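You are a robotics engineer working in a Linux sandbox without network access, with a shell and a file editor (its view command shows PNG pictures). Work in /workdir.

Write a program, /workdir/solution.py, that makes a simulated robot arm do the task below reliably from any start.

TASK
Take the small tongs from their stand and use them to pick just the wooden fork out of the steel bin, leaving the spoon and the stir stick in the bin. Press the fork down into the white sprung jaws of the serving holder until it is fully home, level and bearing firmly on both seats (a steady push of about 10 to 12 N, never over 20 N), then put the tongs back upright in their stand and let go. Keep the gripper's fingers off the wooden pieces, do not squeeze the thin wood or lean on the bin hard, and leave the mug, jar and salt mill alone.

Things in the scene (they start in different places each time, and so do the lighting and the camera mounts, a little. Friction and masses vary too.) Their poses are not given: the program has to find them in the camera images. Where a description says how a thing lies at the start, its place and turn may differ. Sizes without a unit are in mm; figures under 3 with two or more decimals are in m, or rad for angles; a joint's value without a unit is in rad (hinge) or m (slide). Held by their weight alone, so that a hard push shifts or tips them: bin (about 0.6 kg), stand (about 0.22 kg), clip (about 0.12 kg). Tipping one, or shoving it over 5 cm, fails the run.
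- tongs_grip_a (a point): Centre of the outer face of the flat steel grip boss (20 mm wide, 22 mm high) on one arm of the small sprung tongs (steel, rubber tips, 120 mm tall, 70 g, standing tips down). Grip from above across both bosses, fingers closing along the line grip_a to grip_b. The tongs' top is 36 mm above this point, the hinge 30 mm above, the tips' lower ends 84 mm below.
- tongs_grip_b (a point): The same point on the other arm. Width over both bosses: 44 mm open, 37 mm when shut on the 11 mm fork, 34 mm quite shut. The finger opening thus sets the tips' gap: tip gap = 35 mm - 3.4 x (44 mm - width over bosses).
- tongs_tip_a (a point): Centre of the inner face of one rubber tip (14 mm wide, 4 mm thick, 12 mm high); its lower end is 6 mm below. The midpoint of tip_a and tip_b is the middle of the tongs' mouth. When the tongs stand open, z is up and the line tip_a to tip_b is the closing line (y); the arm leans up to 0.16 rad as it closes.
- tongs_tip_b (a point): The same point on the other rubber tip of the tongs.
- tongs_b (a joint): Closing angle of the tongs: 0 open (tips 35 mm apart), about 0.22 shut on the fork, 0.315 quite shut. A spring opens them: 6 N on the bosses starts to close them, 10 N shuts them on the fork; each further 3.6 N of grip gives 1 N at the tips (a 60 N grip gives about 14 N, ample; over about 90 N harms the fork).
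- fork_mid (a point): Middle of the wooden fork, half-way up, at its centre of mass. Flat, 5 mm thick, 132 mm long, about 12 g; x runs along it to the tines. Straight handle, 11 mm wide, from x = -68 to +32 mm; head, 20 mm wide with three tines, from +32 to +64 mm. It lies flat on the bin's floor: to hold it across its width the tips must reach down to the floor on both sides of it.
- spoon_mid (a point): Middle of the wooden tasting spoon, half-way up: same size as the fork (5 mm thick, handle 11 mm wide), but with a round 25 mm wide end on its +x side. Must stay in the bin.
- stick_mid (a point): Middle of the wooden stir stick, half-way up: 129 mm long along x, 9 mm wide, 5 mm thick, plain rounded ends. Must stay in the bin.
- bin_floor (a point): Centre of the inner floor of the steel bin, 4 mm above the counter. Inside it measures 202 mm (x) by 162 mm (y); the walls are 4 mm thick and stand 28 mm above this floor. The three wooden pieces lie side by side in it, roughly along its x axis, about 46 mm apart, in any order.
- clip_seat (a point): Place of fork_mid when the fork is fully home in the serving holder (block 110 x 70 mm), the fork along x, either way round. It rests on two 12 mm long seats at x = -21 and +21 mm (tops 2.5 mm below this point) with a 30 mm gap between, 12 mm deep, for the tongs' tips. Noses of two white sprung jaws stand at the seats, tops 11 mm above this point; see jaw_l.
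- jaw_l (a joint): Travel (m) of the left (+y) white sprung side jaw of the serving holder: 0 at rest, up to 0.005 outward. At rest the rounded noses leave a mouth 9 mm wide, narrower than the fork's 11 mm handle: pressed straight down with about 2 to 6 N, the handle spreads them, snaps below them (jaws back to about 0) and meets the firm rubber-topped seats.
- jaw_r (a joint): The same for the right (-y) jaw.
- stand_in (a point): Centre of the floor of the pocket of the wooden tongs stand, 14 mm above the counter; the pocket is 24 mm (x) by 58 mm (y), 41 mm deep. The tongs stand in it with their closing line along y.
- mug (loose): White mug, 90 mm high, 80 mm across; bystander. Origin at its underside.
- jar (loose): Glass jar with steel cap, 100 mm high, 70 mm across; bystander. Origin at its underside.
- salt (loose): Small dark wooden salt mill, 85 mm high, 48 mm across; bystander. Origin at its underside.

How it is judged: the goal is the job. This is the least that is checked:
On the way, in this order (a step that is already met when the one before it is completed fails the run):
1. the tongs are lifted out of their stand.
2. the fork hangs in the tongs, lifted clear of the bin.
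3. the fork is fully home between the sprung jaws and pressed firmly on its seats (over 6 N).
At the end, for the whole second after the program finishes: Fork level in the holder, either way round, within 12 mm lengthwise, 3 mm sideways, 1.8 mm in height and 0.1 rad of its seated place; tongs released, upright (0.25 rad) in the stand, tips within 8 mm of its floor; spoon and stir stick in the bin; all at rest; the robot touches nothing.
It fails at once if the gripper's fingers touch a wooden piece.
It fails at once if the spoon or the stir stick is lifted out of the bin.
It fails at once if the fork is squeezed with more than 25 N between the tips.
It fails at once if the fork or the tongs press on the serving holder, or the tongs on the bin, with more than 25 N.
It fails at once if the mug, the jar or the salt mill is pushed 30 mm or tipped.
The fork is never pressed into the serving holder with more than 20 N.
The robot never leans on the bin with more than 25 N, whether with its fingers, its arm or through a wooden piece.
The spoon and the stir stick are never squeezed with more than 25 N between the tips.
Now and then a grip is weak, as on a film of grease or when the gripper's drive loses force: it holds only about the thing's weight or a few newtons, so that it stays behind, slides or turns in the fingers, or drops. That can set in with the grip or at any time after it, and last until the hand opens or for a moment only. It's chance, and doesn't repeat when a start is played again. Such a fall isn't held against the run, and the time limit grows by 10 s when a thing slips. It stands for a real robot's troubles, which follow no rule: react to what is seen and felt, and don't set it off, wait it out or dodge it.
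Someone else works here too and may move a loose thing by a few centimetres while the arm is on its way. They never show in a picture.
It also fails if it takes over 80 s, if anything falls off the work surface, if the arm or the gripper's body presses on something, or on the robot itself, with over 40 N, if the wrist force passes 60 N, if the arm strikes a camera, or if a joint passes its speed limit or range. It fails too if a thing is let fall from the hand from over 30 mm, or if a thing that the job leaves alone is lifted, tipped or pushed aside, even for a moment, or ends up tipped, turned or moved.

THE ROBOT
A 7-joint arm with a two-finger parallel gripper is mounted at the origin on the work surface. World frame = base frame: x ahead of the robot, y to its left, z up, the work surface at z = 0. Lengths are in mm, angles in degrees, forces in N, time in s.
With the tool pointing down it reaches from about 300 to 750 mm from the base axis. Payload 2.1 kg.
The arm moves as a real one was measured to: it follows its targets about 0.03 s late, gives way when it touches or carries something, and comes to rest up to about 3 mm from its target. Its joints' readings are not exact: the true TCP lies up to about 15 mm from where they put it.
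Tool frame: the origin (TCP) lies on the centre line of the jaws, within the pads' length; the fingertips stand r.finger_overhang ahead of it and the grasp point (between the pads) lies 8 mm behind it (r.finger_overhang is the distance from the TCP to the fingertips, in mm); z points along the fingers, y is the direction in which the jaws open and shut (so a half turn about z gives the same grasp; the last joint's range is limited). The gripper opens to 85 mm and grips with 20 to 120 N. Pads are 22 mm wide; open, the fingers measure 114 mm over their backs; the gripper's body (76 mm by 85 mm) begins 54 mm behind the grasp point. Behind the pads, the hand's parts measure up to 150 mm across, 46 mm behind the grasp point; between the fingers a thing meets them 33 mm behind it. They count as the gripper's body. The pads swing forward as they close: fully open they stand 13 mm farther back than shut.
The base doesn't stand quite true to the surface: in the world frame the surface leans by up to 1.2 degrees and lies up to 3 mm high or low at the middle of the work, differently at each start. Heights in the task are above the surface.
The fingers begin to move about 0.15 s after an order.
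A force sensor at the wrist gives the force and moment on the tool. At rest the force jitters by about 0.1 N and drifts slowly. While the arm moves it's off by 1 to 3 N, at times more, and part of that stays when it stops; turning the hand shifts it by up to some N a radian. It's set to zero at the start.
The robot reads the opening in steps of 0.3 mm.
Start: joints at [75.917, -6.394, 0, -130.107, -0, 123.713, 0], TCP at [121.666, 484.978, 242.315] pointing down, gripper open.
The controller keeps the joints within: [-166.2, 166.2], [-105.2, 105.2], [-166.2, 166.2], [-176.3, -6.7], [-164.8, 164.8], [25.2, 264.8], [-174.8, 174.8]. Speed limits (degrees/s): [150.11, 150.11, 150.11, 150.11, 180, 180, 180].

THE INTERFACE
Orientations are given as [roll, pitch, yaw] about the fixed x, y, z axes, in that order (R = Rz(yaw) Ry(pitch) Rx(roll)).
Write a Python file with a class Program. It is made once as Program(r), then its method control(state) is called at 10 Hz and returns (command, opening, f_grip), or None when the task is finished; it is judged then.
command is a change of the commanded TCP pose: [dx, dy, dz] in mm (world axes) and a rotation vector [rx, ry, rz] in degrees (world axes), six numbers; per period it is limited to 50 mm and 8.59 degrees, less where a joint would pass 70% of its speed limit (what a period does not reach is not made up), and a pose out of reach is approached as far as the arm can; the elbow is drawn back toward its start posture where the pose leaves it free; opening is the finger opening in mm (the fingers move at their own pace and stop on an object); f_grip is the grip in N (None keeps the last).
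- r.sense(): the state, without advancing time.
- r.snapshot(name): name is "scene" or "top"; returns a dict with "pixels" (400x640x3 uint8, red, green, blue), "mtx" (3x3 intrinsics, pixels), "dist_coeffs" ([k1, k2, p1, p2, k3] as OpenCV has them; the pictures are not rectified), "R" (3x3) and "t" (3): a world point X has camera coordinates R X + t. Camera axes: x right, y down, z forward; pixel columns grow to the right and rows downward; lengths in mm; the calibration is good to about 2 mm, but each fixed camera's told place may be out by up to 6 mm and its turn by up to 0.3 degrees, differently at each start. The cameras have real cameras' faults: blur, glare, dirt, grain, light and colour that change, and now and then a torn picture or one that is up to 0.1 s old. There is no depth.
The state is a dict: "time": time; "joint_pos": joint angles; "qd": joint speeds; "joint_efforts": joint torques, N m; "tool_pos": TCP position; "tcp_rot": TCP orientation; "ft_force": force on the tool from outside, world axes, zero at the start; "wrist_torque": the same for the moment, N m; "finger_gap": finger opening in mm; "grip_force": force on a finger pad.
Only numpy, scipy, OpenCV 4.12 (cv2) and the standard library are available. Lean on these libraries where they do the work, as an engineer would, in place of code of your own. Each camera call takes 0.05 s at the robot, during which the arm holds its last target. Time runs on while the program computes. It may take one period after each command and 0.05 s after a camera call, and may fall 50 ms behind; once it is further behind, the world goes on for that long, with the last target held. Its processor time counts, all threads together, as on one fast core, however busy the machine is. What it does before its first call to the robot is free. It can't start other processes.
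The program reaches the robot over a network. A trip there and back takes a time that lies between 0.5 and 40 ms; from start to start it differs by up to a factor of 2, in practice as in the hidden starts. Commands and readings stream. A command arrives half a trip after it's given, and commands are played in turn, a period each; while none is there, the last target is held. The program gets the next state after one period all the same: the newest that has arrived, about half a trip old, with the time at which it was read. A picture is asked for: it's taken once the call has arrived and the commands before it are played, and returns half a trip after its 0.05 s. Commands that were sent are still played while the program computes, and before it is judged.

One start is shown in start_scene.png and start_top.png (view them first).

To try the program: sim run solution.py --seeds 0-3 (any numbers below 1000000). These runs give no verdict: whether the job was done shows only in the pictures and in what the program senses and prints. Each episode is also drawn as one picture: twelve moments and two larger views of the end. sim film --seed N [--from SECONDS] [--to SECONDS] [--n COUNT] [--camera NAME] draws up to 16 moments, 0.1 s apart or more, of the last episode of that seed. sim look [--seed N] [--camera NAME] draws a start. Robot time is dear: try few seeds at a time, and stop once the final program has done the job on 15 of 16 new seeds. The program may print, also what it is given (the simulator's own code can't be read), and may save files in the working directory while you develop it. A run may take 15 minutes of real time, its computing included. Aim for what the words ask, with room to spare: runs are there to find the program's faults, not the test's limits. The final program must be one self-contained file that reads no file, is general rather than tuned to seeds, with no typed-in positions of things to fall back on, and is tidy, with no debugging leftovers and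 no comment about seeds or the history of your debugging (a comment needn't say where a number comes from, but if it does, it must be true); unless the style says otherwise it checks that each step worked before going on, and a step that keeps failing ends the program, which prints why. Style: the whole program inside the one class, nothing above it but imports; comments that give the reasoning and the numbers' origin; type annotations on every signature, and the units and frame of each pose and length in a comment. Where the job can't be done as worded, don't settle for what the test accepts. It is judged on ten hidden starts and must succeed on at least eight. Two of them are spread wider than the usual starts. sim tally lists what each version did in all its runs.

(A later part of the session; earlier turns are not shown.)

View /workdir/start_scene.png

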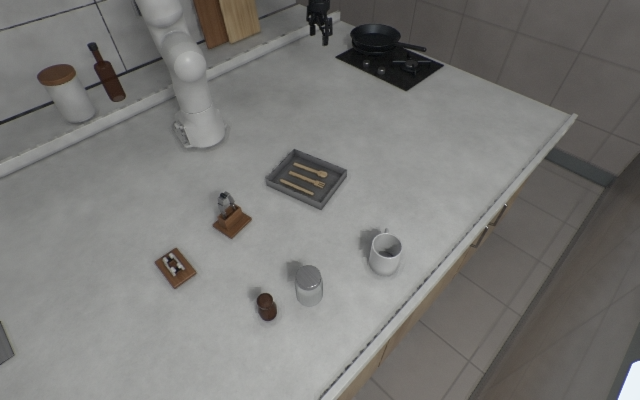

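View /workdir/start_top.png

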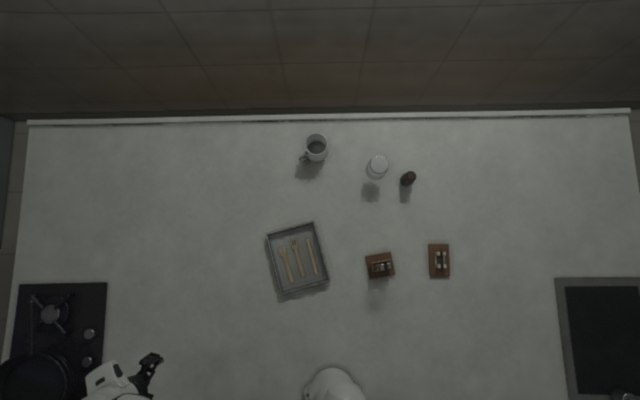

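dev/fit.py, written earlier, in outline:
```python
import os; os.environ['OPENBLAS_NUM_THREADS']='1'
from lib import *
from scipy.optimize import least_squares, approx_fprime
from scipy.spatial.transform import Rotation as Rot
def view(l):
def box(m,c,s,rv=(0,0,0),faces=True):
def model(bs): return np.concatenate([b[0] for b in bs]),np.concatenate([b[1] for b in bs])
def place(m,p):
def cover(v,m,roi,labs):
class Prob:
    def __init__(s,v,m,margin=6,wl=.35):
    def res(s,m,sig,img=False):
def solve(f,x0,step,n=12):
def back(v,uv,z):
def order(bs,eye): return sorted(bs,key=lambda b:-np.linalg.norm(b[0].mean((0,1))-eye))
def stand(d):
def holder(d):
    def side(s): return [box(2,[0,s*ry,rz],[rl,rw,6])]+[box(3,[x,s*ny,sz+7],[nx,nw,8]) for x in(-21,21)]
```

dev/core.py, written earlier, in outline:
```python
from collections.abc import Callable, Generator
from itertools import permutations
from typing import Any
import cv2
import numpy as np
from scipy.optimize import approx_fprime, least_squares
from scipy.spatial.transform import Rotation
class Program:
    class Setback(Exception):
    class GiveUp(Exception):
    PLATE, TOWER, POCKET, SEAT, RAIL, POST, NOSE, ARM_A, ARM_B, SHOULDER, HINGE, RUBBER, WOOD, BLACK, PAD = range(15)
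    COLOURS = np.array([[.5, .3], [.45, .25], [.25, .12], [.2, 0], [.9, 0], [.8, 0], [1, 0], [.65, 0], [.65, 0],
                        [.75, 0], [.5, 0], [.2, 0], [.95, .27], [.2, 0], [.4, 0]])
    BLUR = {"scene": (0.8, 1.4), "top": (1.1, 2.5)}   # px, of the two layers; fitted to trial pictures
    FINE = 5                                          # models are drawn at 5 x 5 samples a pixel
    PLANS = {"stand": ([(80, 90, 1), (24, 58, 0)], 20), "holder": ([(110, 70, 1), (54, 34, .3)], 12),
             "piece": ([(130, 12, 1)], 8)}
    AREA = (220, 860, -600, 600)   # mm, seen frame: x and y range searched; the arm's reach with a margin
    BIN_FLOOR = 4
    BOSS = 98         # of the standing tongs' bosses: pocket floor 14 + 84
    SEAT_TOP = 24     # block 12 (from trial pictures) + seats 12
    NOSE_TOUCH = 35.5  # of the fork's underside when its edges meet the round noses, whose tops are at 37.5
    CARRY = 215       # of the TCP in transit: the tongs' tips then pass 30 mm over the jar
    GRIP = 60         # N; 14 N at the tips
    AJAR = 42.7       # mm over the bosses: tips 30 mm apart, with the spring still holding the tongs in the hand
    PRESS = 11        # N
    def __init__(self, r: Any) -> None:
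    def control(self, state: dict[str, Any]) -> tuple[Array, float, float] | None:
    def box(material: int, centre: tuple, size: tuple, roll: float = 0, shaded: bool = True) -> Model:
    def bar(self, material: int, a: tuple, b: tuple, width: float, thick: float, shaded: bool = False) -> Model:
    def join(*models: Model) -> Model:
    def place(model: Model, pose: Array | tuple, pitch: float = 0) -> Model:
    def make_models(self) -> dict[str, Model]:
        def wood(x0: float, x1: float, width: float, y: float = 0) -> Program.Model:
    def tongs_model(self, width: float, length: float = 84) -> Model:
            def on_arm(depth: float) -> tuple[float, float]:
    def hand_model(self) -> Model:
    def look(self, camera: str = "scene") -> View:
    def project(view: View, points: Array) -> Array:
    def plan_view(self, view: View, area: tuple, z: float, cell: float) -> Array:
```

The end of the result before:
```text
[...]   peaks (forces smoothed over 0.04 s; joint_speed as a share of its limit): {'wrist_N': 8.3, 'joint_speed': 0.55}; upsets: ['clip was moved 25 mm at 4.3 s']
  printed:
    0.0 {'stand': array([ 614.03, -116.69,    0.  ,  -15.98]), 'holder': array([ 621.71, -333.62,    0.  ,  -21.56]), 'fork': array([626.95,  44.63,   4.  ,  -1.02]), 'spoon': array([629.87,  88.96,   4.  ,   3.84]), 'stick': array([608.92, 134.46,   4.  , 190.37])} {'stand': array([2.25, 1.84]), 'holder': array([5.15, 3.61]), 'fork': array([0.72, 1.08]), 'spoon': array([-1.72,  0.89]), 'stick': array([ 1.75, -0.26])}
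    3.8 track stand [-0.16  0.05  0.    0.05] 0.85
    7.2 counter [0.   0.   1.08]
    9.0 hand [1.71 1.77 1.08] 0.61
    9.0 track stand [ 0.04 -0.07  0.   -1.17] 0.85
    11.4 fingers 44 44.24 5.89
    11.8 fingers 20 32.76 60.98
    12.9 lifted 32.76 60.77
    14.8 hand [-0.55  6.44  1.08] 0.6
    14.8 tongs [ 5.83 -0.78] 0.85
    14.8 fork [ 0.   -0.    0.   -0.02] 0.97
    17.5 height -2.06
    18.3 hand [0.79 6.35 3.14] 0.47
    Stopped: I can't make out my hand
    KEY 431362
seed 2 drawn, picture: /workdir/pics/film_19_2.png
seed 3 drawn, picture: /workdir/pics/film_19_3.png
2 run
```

```bash
cd /workdir/dev; cat > show.py <<'E'
import sys
from fit import *
from core import Program
def show(seed,sel=None,z=5,half=42):
    log,views,fits=pickle.load(open(f'../data/run{seed}.pkl','rb'))
    ims=[]
    for n,(st,v,b,poses) in enumerate(views):
        if n<2 or (sel and n not in sel): continue
        L=v['layers'].astype('f4'); im=np.dstack([L[...,0]+.55*L[...,1],L[...,0]-.1*L[...,1],L[...,0]-.45*L[...,1]])*190
        u,w=proj(v,st['tool_pos']-b-[0,0,50])[0].astype(int); u=np.clip(u,half,640-half); w=np.clip(w,half,400-half)
        a=np.clip(cv2.resize(im[w-half:w+half,u-half:u+half],None,fx=z,fy=z,interpolation=cv2.INTER_CUBIC),0,255).astype('u1'); o=a.copy()
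        for k,m,reg,r in fits:
            if k!=n: continue
            for bx in m[0]:
                cv2.polylines(o,[cv2.convexHull(((proj(v,bx)-[u-half,w-half]+.5)*z*8).astype('i4'))],True,(0,255,0),1,cv2.LINE_AA,3)
        cv2.putText(a,f"{seed}:{n} t={st['time']:.1f}",(5,15),0,.5,(255,0,0)); ims.append(np.hstack([a,cv2.addWeighted(a,.5,o,.5,0)]))
    return ims
if __name__=='__main__':
    ims=[]
    for a in sys.argv[1:]:
        s,*k=a.split(':'); ims+=show(s,[int(x) for x in k[0].split(',')] if k else None,4,40)
    tile(ims,'z',1,3)
E
cat > tr.py <<'E'
import sys,pickle,numpy as np
np.set_printoptions(suppress=True,linewidth=200,precision=2)
log=pickle.load(open(f'/workdir/data/run{sys.argv[1]}.pkl','rb'))[0]
for st,c in log:
    if float(sys.argv[2])<=st['time']<=float(sys.argv[3]): print(round(st['time'],1),st['tool_pos'],'F',st['ft_force'],'T',st['wrist_torque'],round(st['finger_gap'],1),round(st['grip_force'],1),c and (c[0][:3],c[1]))
E
python3 show.py 2 3; python3 tr.py 2 10.2 12.6; echo; python3 tr.py 2 16.6 20; echo; python3 tr.py 2 25 33; echo; python3 tr.py 2 36 39.5
```

View /workdir/pics/z.png

View /workdir/pics/film_19_2.png

```text
10.2 [490.85 -31.04 101.28] F [-0.6  -0.49  0.01] T [ 0.03 -0.06 -0.  ] 80.1 0.0 (array([ 0.44, -0.13, -0.29]), 80)
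10.3 [491.13 -31.03 101.29] F [-0.52 -0.57 -0.14] T [ 0.03 -0.06 -0.01] 80.1 0.0 (array([0., 0., 0.]), 80)
10.4 [491.4  -31.03 100.96] F [-0.65 -0.52 -0.06] T [ 0.04 -0.05 -0.  ] 80.1 0.0 (array([0., 0., 0.]), 80)
10.5 [491.43 -30.99 100.82] F [-0.75 -0.48 -0.14] T [ 0.05 -0.05 -0.01] 80.1 0.0 (array([0., 0., 0.]), 44)
10.6 [491.48 -30.96 100.86] F [-0.64 -0.51 -0.02] T [ 0.04 -0.06 -0.01] 80.1 0.0 (array([0., 0., 0.]), 44)
10.7 [491.5  -30.93 100.86] F [-0.52 -0.39 -0.15] T [ 0.03 -0.06 -0.01] 75.3 0.0 (array([0., 0., 0.]), 44)
10.8 [491.5  -30.89 100.86] F [-0.6  -0.54 -0.05] T [ 0.04 -0.05 -0.01] 61.6 0.0 (array([0., 0., 0.]), 44)
10.9 [491.5  -30.9  100.85] F [-1.1  -2.37  2.08] T [-0.56  0.06 -0.  ] 46.5 1.2 (array([0., 0., 0.]), 44)
11.0 [491.94 -30.66 101.14] F [-0.93 -0.52  0.31] T [ 0.07  0.01 -0.01] 44.2 5.3 (array([0., 0., 0.]), 44)
11.1 [491.92 -30.79 101.11] F [-0.72 -0.34  0.53] T [ 0.16 -0.02 -0.  ] 44.2 5.8 (array([0., 0., 0.]), 20)
11.2 [491.92 -30.75 101.11] F [-0.68 -0.46  0.49] T [ 0.11 -0.02  0.  ] 44.2 5.5 (array([0., 0., 0.]), 20)
11.3 [492.01 -30.58 101.16] F [-1.02  0.85  2.35] T [ 0.75 -0.07 -0.02] 39.5 11.1 (array([0., 0., 0.]), 20)
11.4 [492.08 -30.33 101.02] F [-0.51  0.29  1.48] T [ 0.33 -0.11 -0.02] 32.8 61.5 (array([0., 0., 0.]), 20)
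11.5 [492.09 -30.5  101.03] F [-0.76  0.12  0.91] T [ 0.31 -0.08 -0.02] 32.8 61.4 (array([0.  , 0.  , 3.51]), 20)
11.6 [492.43 -30.6  101.34] F [-0.53 -0.24 -1.19] T [ 0.05 -0.04 -0.02] 32.8 61.2 (array([ 0.  ,  0.  , 10.12]), 20)
11.7 [493.11 -31.21 105.61] F [-0.59 -0.1  -2.06] T [ 0.03 -0.05 -0.02] 32.8 61.2 (array([ 0. ,  0. , 15.5]), 20)
11.8 [493.82 -31.22 119.86] F [-0.53 -1.09 -1.79] T [ 0.04 -0.08 -0.01] 32.8 61.2 (array([ 0.  ,  0.  , 19.01]), 20)
11.9 [493.89 -30.92 140.74] F [-0.53 -0.26 -0.56] T [ 0.04 -0.08 -0.  ] 32.8 61.2 (array([ 0.  ,  0.  , 20.23]), 20)
12.0 [493.38 -30.84 161.84] F [-0.59 -0.44 -0.97] T [ 0.04 -0.05 -0.01] 32.8 61.2 (array([ 0.  ,  0.  , 19.01]), 20)
12.1 [493.23 -30.93 181.14] F [-0.14 -0.4  -1.45] T [ 0.04 -0.05 -0.01] 32.8 61.2 (array([ 0. ,  0. , 15.5]), 20)
12.2 [493.24 -30.92 198.29] F [ 0.37 -0.92 -0.29] T [ 0.04 -0.07 -0.01] 32.8 61.2 (array([ 0.  ,  0.  , 10.12]), 20)
12.3 [492.96 -30.85 211.17] F [-0.47 -0.45  0.29] T [ 0.04 -0.06 -0.01] 32.8 61.2 (array([0.  , 0.  , 3.51]), 20)
12.4 [492.62 -30.84 217.27] F [-0.7  -0.28  0.24] T [ 0.04 -0.05 -0.01] 32.8 61.2 (array([0., 0., 0.]), 20)
12.5 [492.28 -30.87 217.33] F [-0.41 -0.72 -0.82] T [ 0.04 -0.07 -0.01] 32.8 61.2 (array([0., 0., 0.]), 20)

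16.7 [495.65 208.57  97.25] F [-0.83 -0.44 -0.72] T [ 0.06 -0.07  0.  ] 42.8 5.8 (array([ 0.02,  0.01, -0.9 ]), 42.7)
16.8 [495.7  208.62  96.38] F [-0.85 -0.63 -0.69] T [ 0.05 -0.08 -0.01] 42.8 5.8 (array([ 0.01, -0.  , -0.9 ]), 42.7)
16.9 [495.74 208.65  95.52] F [-1.   -0.65 -0.39] T [ 0.05 -0.07 -0.01] 42.8 5.8 (array([-0.01, -0.01, -0.9 ]), 42.7)
17.0 [496.04 208.66  95.13] F [-0.81 -0.85  1.31] T [-0.06  0.02 -0.  ] 42.8 4.9 (array([0., 0., 0.]), 42.7)
17.1 [496.08 208.56  95.11] F [-1.1  -0.69  1.49] T [ 0.    0.04 -0.01] 42.8 5.2 (array([0., 0., 1.]), 42.7)
17.2 [496.09 208.65  95.13] F [-1.25 -0.84  1.25] T [-0.08  0.05 -0.01] 42.8 4.9 (array([0., 0., 1.]), 42.7)
17.3 [496.23 208.61  95.21] F [-1.21 -0.78  0.2 ] T [-0.07  0.06 -0.  ] 42.8 5.0 (array([0., 0., 0.]), 42.7)
17.4 [496.27 208.63  95.23] F [-1.23 -0.72 -0.01] T [-0.06  0.06 -0.01] 42.8 5.1 (array([0., 0., 0.]), 42.7)
17.5 [496.25 208.67  95.22] F [-1.21 -0.83  0.06] T [-0.08  0.05  0.  ] 42.8 5.0 (array([ 0.67, -0.98,  0.47]), 42.7)
17.6 [496.5  208.44  95.32] F [-0.7  -0.22 -0.78] T [ 0.08 -0.05 -0.02] 42.8 5.8 (array([ 1.34, -1.96,  0.94]), 42.7)
17.7 [497.78 207.21  95.83] F [-0.96 -0.27 -0.65] T [ 0.07 -0.06 -0.  ] 42.8 5.8 (array([ 0.67, -0.98,  0.47]), 42.7)
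17.8 [499.43 205.23  96.53] F [-0.95 -0.6  -0.6 ] T [ 0.04 -0.09 -0.02] 42.8 5.8 (array([0., 0., 0.]), 42.7)
17.9 [499.66 204.66  96.8 ] F [-0.91 -0.39 -0.73] T [ 0.04 -0.08 -0.01] 42.8 5.8 (array([0., 0., 0.]), 42.7)
18.0 [499.45 205.15  96.8 ] F [-0.93 -0.27 -0.55] T [ 0.06 -0.07 -0.01] 42.8 5.8 (array([-0.17,  0.27, -0.5 ]), 42.7)
18.3 [499.44 205.17  96.79] F [-0.53 -0.26 -0.31] T [ 0.04 -0.07 -0.  ] 42.8 5.8 (array([-0.17,  0.27, -0.5 ]), 42.7)
18.4 [499.27 205.57  96.78] F [-0.71 -0.19 -0.32] T [ 0.05 -0.07 -0.01] 42.8 5.8 (array([-0.12,  0.15, -0.5 ]), 42.7)
18.5 [498.89 205.9   96.62] F [-0.79 -0.09 -0.39] T [ 0.06 -0.07 -0.01] 42.8 5.8 (array([-0.01,  0.05, -0.5 ]), 42.7)
18.6 [498.52 205.74  96.31] F [-0.86 -0.14 -0.74] T [ 0.06 -0.07 -0.01] 42.8 5.8 (array([ 0.1 ,  0.09, -0.5 ]), 42.7)
18.7 [498.38 205.57  95.96] F [-0.67 -0.35 -0.52] T [ 0.05 -0.08 -0.01] 42.8 5.8 (array([ 0.15,  0.15, -0.5 ]), 42.7)
18.8 [498.12 205.58  95.38] F [-0.89 -0.12 -0.68] T [ 0.07 -0.07 -0.01] 42.8 5.8 (array([ 0.22,  0.14, -0.5 ]), 42.7)
18.9 [498.3  205.66  95.18] F [-0.83 -0.42  0.67] T [-0.07  0.   -0.01] 42.8 5.0 (array([0., 0., 0.]), 42.7)
19.0 [498.33 205.56  95.16] F [-0.91 -0.21  0.78] T [-0.01 -0.01 -0.01] 42.8 5.3 (array([0. , 0. , 1.2]), 42.7)
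19.1 [498.42 205.67  95.25] F [-1.14 -0.36 -0.16] T [-0.02  0.01 -0.02] 42.8 5.3 (array([0., 0., 0.]), 20)
19.2 [498.54 205.89  95.39] F [-0.89  0.02 -0.66] T [ 0.06 -0.07 -0.02] 42.8 5.8 (array([0., 0., 0.]), 20)
19.3 [498.53 205.97  95.4 ] F [-0.86 -0.1  -0.67] T [ 0.06 -0.07 -0.02] 38.1 8.7 (array([0., 0., 0.]), 20)
19.4 [498.94 206.03  95.75] F [-0.72 -0.21 -0.82] T [ 0.05 -0.07 -0.01] 35.6 60.6 (array([0., 0., 0.]), 20)
19.5 [498.92 206.01  95.69] F [-0.59 -0.21 -0.92] T [ 0.05 -0.07 -0.01] 35.6 60.6 (array([0.  , 0.  , 3.09]), 20)
19.6 [499.1  206.16  95.91] F [-0.81 -0.18 -1.46] T [ 0.05 -0.06 -0.  ] 35.6 60.6 (array([0.  , 0.  , 8.98]), 20)
19.7 [499.9  206.45  99.96] F [-0.28 -0.37 -2.67] T [ 0.07 -0.08 -0.01] 35.6 60.6 (array([ 0.  ,  0.  , 13.99]), 20)
19.8 [500.47 206.55 112.79] F [-0.66 -0.57 -1.7 ] T [ 0.07 -0.1  -0.  ] 35.6 60.6 (array([ 0.  ,  0.  , 17.63]), 20)
19.9 [500.47 206.57 131.73] F [-1.11 -0.52 -1.54] T [ 0.08 -0.09 -0.01] 35.6 60.6 (array([ 0.  ,  0.  , 19.54]), 20)
20.0 [500.13 206.51 151.66] F [-0.84  0.19 -1.66] T [ 0.07 -0.07 -0.01] 35.6 60.6 (array([ 0.  ,  0.  , 19.54]), 20)

25.0 [ 534.81 -241.37  127.24] F [-0.81 -0.36 -0.8 ] T [ 0.05 -0.08 -0.  ] 35.6 60.6 (array([ 0.05, -0.05, -0.8 ]), 20)
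25.1 [ 534.88 -241.48  126.36] F [-0.65 -0.33 -0.64] T [ 0.03 -0.08 -0.01] 35.6 60.6 (array([ 0.03, -0.02, -0.8 ]), 20)
25.2 [ 534.94 -241.58  125.59] F [-0.62 -0.37 -0.78] T [ 0.03 -0.07 -0.01] 35.6 60.6 (array([ 0.01,  0.01, -0.8 ]), 20)
25.3 [ 535.03 -241.57  124.87] F [-0.83 -0.48 -1.05] T [ 0.04 -0.06 -0.01] 35.6 60.6 (array([-0.01,  0.01, -0.8 ]), 20)
25.4 [ 535.12 -241.56  124.11] F [-1.   -0.3  -0.72] T [ 0.02 -0.07 -0.02] 35.6 60.6 (array([-0.04,  0.01, -0.8 ]), 20)
25.5 [ 535.18 -241.61  123.33] F [-0.98 -0.53 -0.37] T [ 0.03 -0.07 -0.01] 35.6 60.6 (array([-0.06,  0.02, -0.8 ]), 20)
25.6 [ 535.24 -241.76  122.73] F [-1.01 -0.58  0.12] T [-0.01 -0.02 -0.01] 35.6 60.6 (array([-0.08,  0.07, -0.8 ]), 20)
25.7 [ 535.26 -241.96  122.39] F [-1.23 -0.66  0.55] T [-0.06  0.   -0.02] 35.6 60.6 (array([0., 0., 0.]), 20)
25.8 [ 535.27 -242.16  122.15] F [-1.02 -0.86  0.6 ] T [-0.11  0.02 -0.01] 35.6 60.6 (array([0. , 0. , 1.5]), 20)
25.9 [ 535.39 -242.27  122.16] F [-1.07 -0.84  0.16] T [-0.09  0.07 -0.01] 35.6 60.6 (array([0. , 0. , 1.5]), 20)
26.0 [ 535.81 -242.31  122.59] F [-0.75 -0.5  -0.68] T [-0.03 -0.03 -0.01] 35.6 60.6 (array([0., 0., 0.]), 20)
26.1 [ 536.37 -242.05  123.7 ] F [-0.72 -0.41 -0.55] T [ 0.04 -0.06 -0.01] 35.6 60.6 (array([0., 0., 0.]), 20)
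26.2 [ 536.37 -242.01  123.84] F [-0.84 -0.65 -0.57] T [ 0.04 -0.07 -0.02] 35.6 60.6 (array([-0.09, -0.41,  0.66]), 20)
26.5 [ 536.   -242.09  123.6 ] F [-0.89 -0.59 -1.01] T [ 0.04 -0.07 -0.02] 35.6 60.6 (array([-0.09, -0.41,  0.66]), 20)
26.6 [ 536.04 -242.38  124.08] F [-0.8  -0.49 -0.99] T [ 0.05 -0.07 -0.  ] 35.6 60.6 (array([0., 0., 0.]), 20)
26.7 [ 535.99 -243.02  124.68] F [-0.96 -0.82 -0.75] T [ 0.04 -0.06 -0.  ] 35.6 60.6 (array([0., 0., 0.]), 20)
26.8 [ 535.95 -243.07  124.69] F [-1.18 -0.86 -0.49] T [ 0.03 -0.06 -0.  ] 35.6 60.6 (array([ 0.07,  0.07, -0.6 ]), 20)
26.9 [ 536.11 -242.7   124.67] F [-0.92 -0.64 -0.6 ] T [ 0.04 -0.07 -0.  ] 35.6 60.6 (array([ 0.03, -0.04, -0.6 ]), 20)
27.0 [ 536.01 -242.59  124.54] F [-0.92 -0.46 -0.77] T [ 0.04 -0.07 -0.02] 35.6 60.6 (array([ 0.06, -0.07, -0.6 ]), 20)
27.1 [ 535.59 -242.66  124.21] F [-1.02 -0.56 -0.81] T [ 0.04 -0.06 -0.01] 35.6 60.6 (array([ 0.18, -0.05, -0.6 ]), 20)
27.2 [ 535.37 -242.61  123.72] F [-0.65 -0.54 -0.82] T [ 0.04 -0.07 -0.01] 35.6 60.6 (array([ 0.25, -0.06, -0.6 ]), 20)
27.3 [ 535.27 -242.41  123.  ] F [-1.01 -0.38 -0.63] T [ 0.04 -0.06 -0.02] 35.6 60.6 (array([ 0.28, -0.13, -0.6 ]), 20)
27.4 [ 535.44 -242.54  122.4 ] F [-1.18 -0.67 -0.16] T [-0.01 -0.02 -0.01] 35.6 60.6 (array([ 0.23, -0.09, -0.6 ]), 20)
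27.5 [ 535.52 -242.79  122.  ] F [-1.24 -0.65  0.37] T [ 0.    0.01 -0.02] 35.6 60.6 (array([ 0.21, -0.01, -0.6 ]), 20)
27.6 [ 535.69 -242.83  121.75] F [-1.33 -0.79  0.7 ] T [ 0.    0.05 -0.03] 35.6 60.6 (array([0., 0., 0.]), 20)
27.7 [ 535.88 -242.74  121.53] F [-1.11 -0.44  0.94] T [ 0.01  0.07 -0.04] 35.6 60.6 (array([ 0. ,  0. , -0.6]), 20)
27.8 [ 535.89 -242.76  121.45] F [-1.14 -0.55  1.15] T [ 0.03  0.06 -0.02] 35.6 60.6 (array([ 0. ,  0. , -0.6]), 20)
27.9 [ 536.   -242.85  121.  ] F [-0.95 -0.48  1.02] T [ 0.01 -0.03 -0.03] 35.6 60.6 (array([ 0. ,  0. , -0.6]), 20)
28.0 [ 536.13 -242.83  119.98] F [-0.59 -0.42  0.31] T [-0.01 -0.05 -0.03] 35.6 60.6 (array([ 0. ,  0. , -0.6]), 20)
28.1 [ 536.18 -242.83  119.03] F [-0.82 -0.39  0.09] T [-0.01 -0.06 -0.04] 35.6 60.6 (array([ 0. ,  0. , -0.6]), 20)
28.2 [ 536.21 -242.86  118.44] F [-0.78 -0.45  0.05] T [-0.01 -0.05 -0.03] 35.6 60.6 (array([ 0. ,  0. , -0.6]), 20)
28.3 [ 536.23 -242.87  117.96] F [-0.99 -0.53 -0.12] T [-0.01 -0.04 -0.02] 35.6 60.6 (array([ 0. ,  0. , -0.6]), 20)
28.4 [ 536.27 -242.88  117.37] F [-0.84 -0.4   0.04] T [-0.   -0.03 -0.01] 35.6 60.6 (array([ 0. ,  0. , -0.6]), 20)
28.5 [ 536.32 -242.89  116.74] F [-0.67 -0.58 -0.22] T [ 0.01 -0.04 -0.02] 35.6 60.6 (array([ 0. ,  0. , -0.6]), 20)
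28.6 [ 536.37 -242.91  116.15] F [-0.69 -0.44 -0.22] T [ 0.02 -0.04 -0.02] 35.6 60.6 (array([ 0. ,  0. , -0.6]), 20)
28.7 [ 536.41 -242.93  115.6 ] F [-0.46 -0.81 -0.04] T [ 0.02 -0.04 -0.02] 35.6 60.6 (array([ 0. ,  0. , -0.6]), 20)
28.8 [ 536.46 -242.94  115.03] F [-0.45 -0.57  0.2 ] T [ 0.02 -0.04 -0.03] 35.6 60.6 (array([ 0. ,  0. , -0.6]), 20)
28.9 [ 536.51 -242.95  114.43] F [-0.82 -0.28  0.12] T [ 0.02 -0.04 -0.03] 35.6 60.6 (array([ 0. ,  0. , -0.6]), 20)
29.0 [ 536.53 -242.96  113.84] F [-0.68 -0.41 -0.12] T [ 0.02 -0.06 -0.02] 35.6 60.6 (array([ 0. ,  0. , -0.6]), 20)
29.1 [ 536.53 -242.95  113.19] F [-0.62 -0.66 -0.37] T [ 0.02 -0.07 -0.02] 35.6 60.6 (array([ 0. ,  0. , -0.6]), 20)
29.2 [ 536.5  -242.93  112.47] F [-0.89 -0.85 -0.35] T [ 0.01 -0.07 -0.03] 35.6 60.6 (array([ 0. ,  0. , -0.6]), 20)
29.3 [ 536.47 -242.92  111.72] F [-0.92 -0.5  -0.89] T [ 0.01 -0.08 -0.02] 35.6 60.6 (array([ 0. ,  0. , -0.6]), 20)
29.4 [ 536.44 -242.91  111.02] F [-1.03 -0.51 -0.9 ] T [-0.01 -0.07 -0.01] 35.6 60.6 (array([ 0. ,  0. , -0.6]), 20)
29.5 [ 536.45 -242.92  110.46] F [-1.   -0.42 -0.4 ] T [ 0.03 -0.06 -0.01] 35.6 60.6 (array([ 0. ,  0. , -0.6]), 20)
29.6 [ 536.51 -242.9   110.2 ] F [-1.4  -0.25  0.54] T [ 0.06  0.08 -0.  ] 35.6 60.6 (array([ 0. ,  0. , -0.6]), 20)
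29.7 [ 536.48 -242.9   110.17] F [-1.43 -0.24  1.33] T [ 0.08  0.06 -0.02] 35.6 60.7 (array([ 0. ,  0. , -0.6]), 20)
29.8 [ 536.5  -242.9   110.11] F [-1.62 -0.12  2.46] T [ 0.13  0.15 -0.02] 35.6 60.7 (array([ 0. ,  0. , -0.6]), 20)
29.9 [ 536.51 -242.91  110.07] F [-1.85 -0.07  3.4 ] T [ 0.15  0.22 -0.02] 35.6 60.8 (array([ 0. ,  0. , -0.6]), 20)
30.0 [ 536.53 -242.91  110.02] F [-2.11  0.07  4.65] T [ 0.19  0.3  -0.02] 35.6 60.9 (array([ 0.  ,  0.  , -0.57]), 20)
30.1 [ 536.54 -242.92  109.98] F [-2.26  0.04  5.62] T [ 0.22  0.36 -0.02] 35.6 61.0 (array([ 0.  ,  0.  , -0.48]), 20)
30.2 [ 536.55 -242.92  109.95] F [-2.41  0.23  6.5 ] T [ 0.26  0.43 -0.01] 35.6 61.1 (array([ 0.  ,  0.  , -0.39]), 20)
30.3 [ 536.56 -242.93  109.92] F [-2.52  0.12  7.27] T [ 0.28  0.47 -0.01] 35.6 61.2 (array([ 0.  ,  0.  , -0.31]), 20)
30.4 [ 536.57 -242.93  109.9 ] F [-2.69  0.35  7.94] T [ 0.3   0.5  -0.01] 35.6 61.2 (array([ 0.  ,  0.  , -0.24]), 20)
30.5 [ 536.58 -242.93  109.88] F [-2.82  0.34  8.3 ] T [ 0.32  0.54 -0.02] 35.6 61.3 (array([ 0.  ,  0.  , -0.21]), 20)
30.6 [ 536.59 -242.94  109.86] F [-2.79  0.38  8.69] T [ 0.33  0.57 -0.01] 35.6 61.3 (array([ 0.  ,  0.  , -0.17]), 20)
30.7 [ 536.59 -242.94  109.85] F [-2.88  0.39  9.05] T [ 0.34  0.6  -0.01] 35.6 61.4 (array([ 0.  ,  0.  , -0.13]), 20)
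30.8 [ 536.59 -242.94  109.84] F [-2.88  0.37  9.22] T [ 0.35  0.62 -0.02] 35.6 61.4 (array([ 0.  ,  0.  , -0.12]), 20)
30.9 [ 536.6  -242.94  109.83] F [-2.94  0.35  9.44] T [ 0.36  0.62 -0.01] 35.6 61.4 (array([ 0.  ,  0.  , -0.09]), 20)
31.0 [ 536.6  -242.94  109.83] F [-2.96  0.42  9.7 ] T [ 0.37  0.64 -0.01] 35.6 61.4 (array([ 0.  ,  0.  , -0.07]), 20)
31.1 [ 536.6  -242.94  109.82] F [-2.92  0.36  9.79] T [ 0.38  0.64 -0.01] 35.6 61.4 (array([ 0.  ,  0.  , -0.06]), 20)
31.2 [ 536.6  -242.94  109.82] F [-3.05  0.36  9.9 ] T [ 0.38  0.65 -0.01] 35.6 61.4 (array([ 0.  ,  0.  , -0.05]), 20)
31.3 [ 536.6  -242.94  109.81] F [-2.96  0.47 10.01] T [ 0.38  0.67 -0.01] 35.6 61.5 (array([ 0.  ,  0.  , -0.04]), 20)
31.4 [ 536.61 -242.95  109.81] F [-3.02  0.48 10.  ] T [ 0.38  0.66 -0.  ] 35.6 61.5 (array([ 0.  ,  0.  , -0.04]), 20)
31.5 [ 536.61 -242.94  109.81] F [-3.01  0.49 10.16] T [ 0.38  0.67 -0.01] 35.6 61.5 (array([ 0.  ,  0.  , -0.02]), 20)
31.6 [ 536.61 -242.95  109.81] F [-3.02  0.47 10.06] T [ 0.38  0.67 -0.01] 35.6 61.5 (array([0, 0, 1]), 20)
31.7 [ 536.61 -242.95  109.81] F [-2.98  0.4  10.18] T [ 0.37  0.67 -0.  ] 35.6 61.5 (array([0, 0, 1]), 20)
31.8 [ 536.65 -242.96  109.84] F [-3.06  0.51  9.53] T [ 0.4   0.72 -0.  ] 35.6 61.5 (array([0., 0., 0.]), 41)
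31.9 [ 536.65 -242.96  109.85] F [-3.15  0.62  9.29] T [ 0.39  0.71 -0.01] 35.6 61.4 (array([0., 0., 0.]), 41)
32.0 [ 536.48 -242.9   109.25] F [-0.92 -0.2   0.31] T [ 0.03 -0.09 -0.02] 40.0 6.0 (array([0., 0., 0.]), 41)
32.1 [ 536.23 -242.79  105.68] F [-0.82 -0.67 -1.59] T [ 0.04 -0.05 -0.  ] 41.2 6.4 (array([0., 0., 0.]), 41)
32.2 [ 536.56 -242.94  104.79] F [-0.86 -0.3  -0.61] T [ 0.02 -0.08 -0.01] 41.2 6.4 (array([0. , 0. , 2.1]), 41)
32.3 [ 537.11 -243.17  105.82] F [-0.54 -0.19 -0.81] T [ 0.04 -0.06 -0.  ] 41.2 6.4 (array([0.  , 0.  , 5.88]), 41)
32.4 [ 537.59 -243.39  109.1 ] F [-1.06 -0.55 -1.55] T [ 0.04 -0.07 -0.02] 41.2 6.4 (array([0.  , 0.  , 8.49]), 41)
32.5 [ 537.66 -243.4   116.95] F [-0.93 -0.55 -1.01] T [ 0.04 -0.07 -0.01] 41.2 6.4 (array([0.  , 0.  , 9.43]), 41)
32.6 [ 537.73 -243.4   127.86] F [-0.87 -0.64 -0.57] T [ 0.04 -0.07 -0.01] 41.2 6.4 (array([0.  , 0.  , 8.49]), 41)
32.7 [ 537.5  -243.27  137.73] F [-1.03 -0.26 -0.24] T [ 0.03 -0.06 -0.01] 41.2 6.4 (array([0.  , 0.  , 5.88]), 41)
32.8 [ 537.33 -243.2   144.54] F [-0.66 -0.34 -0.61] T [ 0.04 -0.06 -0.01] 41.2 6.4 (array([0. , 0. , 2.1]), 41)
32.9 [ 537.25 -243.16  147.92] F [-1.11 -0.42 -0.42] T [ 0.04 -0.06 -0.01] 41.2 6.4 (array([0., 0., 0.]), 41)

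36.0 [489.85 -38.99 150.82] F [-0.57 -0.26 -0.49] T [ 0.02 -0.06 -0.02] 32.8 62.2 (array([0., 0., 0.]), 20)
36.1 [489.57 -39.72 150.7 ] F [-0.71 -0.36 -0.77] T [ 0.02 -0.06 -0.01] 32.8 62.2 (array([0., 0., 0.]), 20)
36.2 [489.61 -39.11 150.7 ] F [-0.74 -0.13 -0.72] T [ 0.04 -0.07 -0.01] 32.8 62.2 (array([ 0.03,  0.  , -1.27]), 20)
36.3 [489.55 -38.89 150.5 ] F [-0.8  -0.14 -0.55] T [ 0.05 -0.07 -0.01] 32.8 62.2 (array([ 0.08,  0.01, -3.66]), 20)
36.4 [488.96 -39.1  148.6 ] F [-0.96 -0.56 -0.51] T [ 0.04 -0.04 -0.01] 32.8 62.2 (array([ 0.12,  0.02, -5.61]), 20)
36.5 [489.04 -39.13 143.69] F [-0.85 -0.48 -0.42] T [ 0.04 -0.06  0.  ] 32.8 62.2 (array([ 0.14,  0.03, -6.88]), 20)
36.6 [489.13 -38.96 136.34] F [-0.53 -0.46 -0.68] T [ 0.04 -0.06 -0.01] 32.8 62.2 (array([ 0.15,  0.03, -7.32]), 20)
36.7 [489.28 -38.92 128.64] F [-0.42 -0.15 -0.4 ] T [ 0.03 -0.06 -0.01] 32.8 62.2 (array([ 0.14,  0.03, -6.88]), 20)
36.8 [489.51 -38.98 121.57] F [-0.63 -0.2  -0.76] T [ 0.03 -0.06 -0.01] 32.8 62.2 (array([ 0.12,  0.02, -5.61]), 20)
36.9 [489.67 -38.95 115.34] F [-0.78 -0.41 -1.02] T [ 0.04 -0.06 -0.01] 32.8 62.2 (array([ 0.08,  0.01, -3.66]), 20)
37.0 [489.88 -38.91 110.68] F [-0.62 -0.11 -0.87] T [ 0.03 -0.06 -0.01] 32.8 62.2 (array([ 0.03,  0.  , -1.27]), 20)
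37.1 [490.09 -38.94 108.43] F [-0.48 -0.33 -0.9 ] T [ 0.04 -0.06 -0.02] 32.8 62.2 (array([0., 0., 0.]), 20)
37.2 [490.21 -38.98 108.28] F [-0.71 -0.22 -0.75] T [ 0.03 -0.05 -0.  ] 32.8 62.2 (array([0., 0., 0.]), 20)
37.3 [490.21 -38.99 108.28] F [-0.51 -0.19 -0.51] T [ 0.03 -0.07 -0.01] 32.8 62.2 (array([ 0.08,  0.01, -1.  ]), 20)
37.4 [490.2  -39.03 108.26] F [-0.61  0.04 -0.53] T [ 0.03 -0.06 -0.01] 32.8 62.2 (array([ 0.09,  0.02, -1.  ]), 20)
37.5 [490.17 -39.04 107.84] F [-0.55 -0.33 -0.4 ] T [ 0.03 -0.07 -0.01] 32.8 62.2 (array([ 0.1 ,  0.02, -1.  ]), 20)
37.6 [490.22 -39.01 106.57] F [-0.4  -0.57 -0.29] T [ 0.03 -0.06 -0.01] 32.8 62.2 (array([ 0.08,  0.01, -1.  ]), 20)
37.7 [490.36 -39.   105.24] F [-0.67 -0.56 -0.48] T [ 0.03 -0.06 -0.01] 32.8 62.2 (array([ 0.04,  0.01, -1.  ]), 20)
37.8 [490.46 -39.01 104.35] F [-0.47 -0.4  -0.32] T [ 0.04 -0.06 -0.  ] 32.8 62.2 (array([ 0.01,  0.02, -1.  ]), 20)
37.9 [490.47 -39.01 103.53] F [-0.7  -0.44  0.02] T [ 0.05 -0.06 -0.02] 32.8 62.2 (array([ 0.01,  0.02, -1.  ]), 20)
38.0 [490.44 -38.99 102.5 ] F [-0.78 -0.42 -0.16] T [ 0.03 -0.07 -0.02] 32.8 62.2 (array([ 0.01,  0.01, -1.  ]), 20)
38.1 [490.45 -38.99 101.41] F [-0.68 -0.64 -0.76] T [ 0.03 -0.06 -0.01] 32.8 62.2 (array([ 0.01,  0.01, -1.  ]), 20)
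38.2 [490.75 -39.02 100.89] F [-1.07 -0.25  1.23] T [ 0.09  0.12 -0.01] 32.8 62.5 (array([-0.08,  0.02, -1.  ]), 20)
38.3 [490.69 -39.   100.82] F [-1.43 -0.31  2.81] T [ 0.1   0.16 -0.02] 32.8 62.5 (array([0., 0., 0.]), 20)
38.4 [490.73 -38.99 100.81] F [-1.36 -0.28  3.22] T [ 0.12  0.18 -0.  ] 32.8 62.5 (array([0. , 0. , 1.5]), 20)
38.5 [490.73 -38.98 100.81] F [-1.52 -0.22  3.27] T [ 0.14  0.18 -0.01] 32.8 62.5 (array([0., 0., 0.]), 44)
38.6 [490.76 -38.97 100.83] F [-1.43 -0.01  2.95] T [ 0.16  0.19 -0.  ] 32.8 62.5 (array([0., 0., 0.]), 44)
38.7 [490.71 -39.09 100.77] F [-1.29 -1.92  2.08] T [-0.68  0.05 -0.  ] 37.2 3.7 (array([0., 0., 0.]), 44)
38.8 [490.89 -39.79 100.89] F [-0.83  0.03  0.99] T [ 0.14 -0.03 -0.01] 44.0 1.1 (array([0., 0., 0.]), 44)
38.9 [490.94 -39.4  100.9 ] F [-0.85 -0.5   2.  ] T [-0.06 -0.03 -0.01] 44.0 2.1 (array([0., 0., 0.]), 70)
39.0 [490.95 -39.28 100.89] F [-0.81 -0.41  2.19] T [-0.07 -0.03 -0.02] 44.0 3.2 (array([0., 0., 0.]), 70)
39.1 [490.92 -39.3  100.87] F [-0.68 -0.17  0.03] T [ 0.06 -0.05 -0.01] 48.7 0.0 (array([0., 0., 0.]), 70)
39.2 [490.73 -39.21 100.73] F [-0.8  -0.17  0.04] T [ 0.04 -0.05 -0.02] 63.3 0.0 (array([0., 0., 0.]), 70)
39.3 [490.71 -39.31 100.72] F [-0.85 -0.38 -0.13] T [ 0.04 -0.05 -0.01] 70.0 0.0 (array([0., 0., 0.]), 70)
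39.4 [490.71 -39.36 100.72] F [-0.85 -0.43  0.1 ] T [ 0.04 -0.06 -0.01] 70.0 0.0 (array([0.  , 0.  , 5.78]), 70)
39.5 [491.18 -39.38 101.55] F [-0.93 -0.52 -1.06] T [ 0.05 -0.06 -0.01] 70.0 0.0 (array([ 0.  ,  0.  , 16.21]), 70)
```

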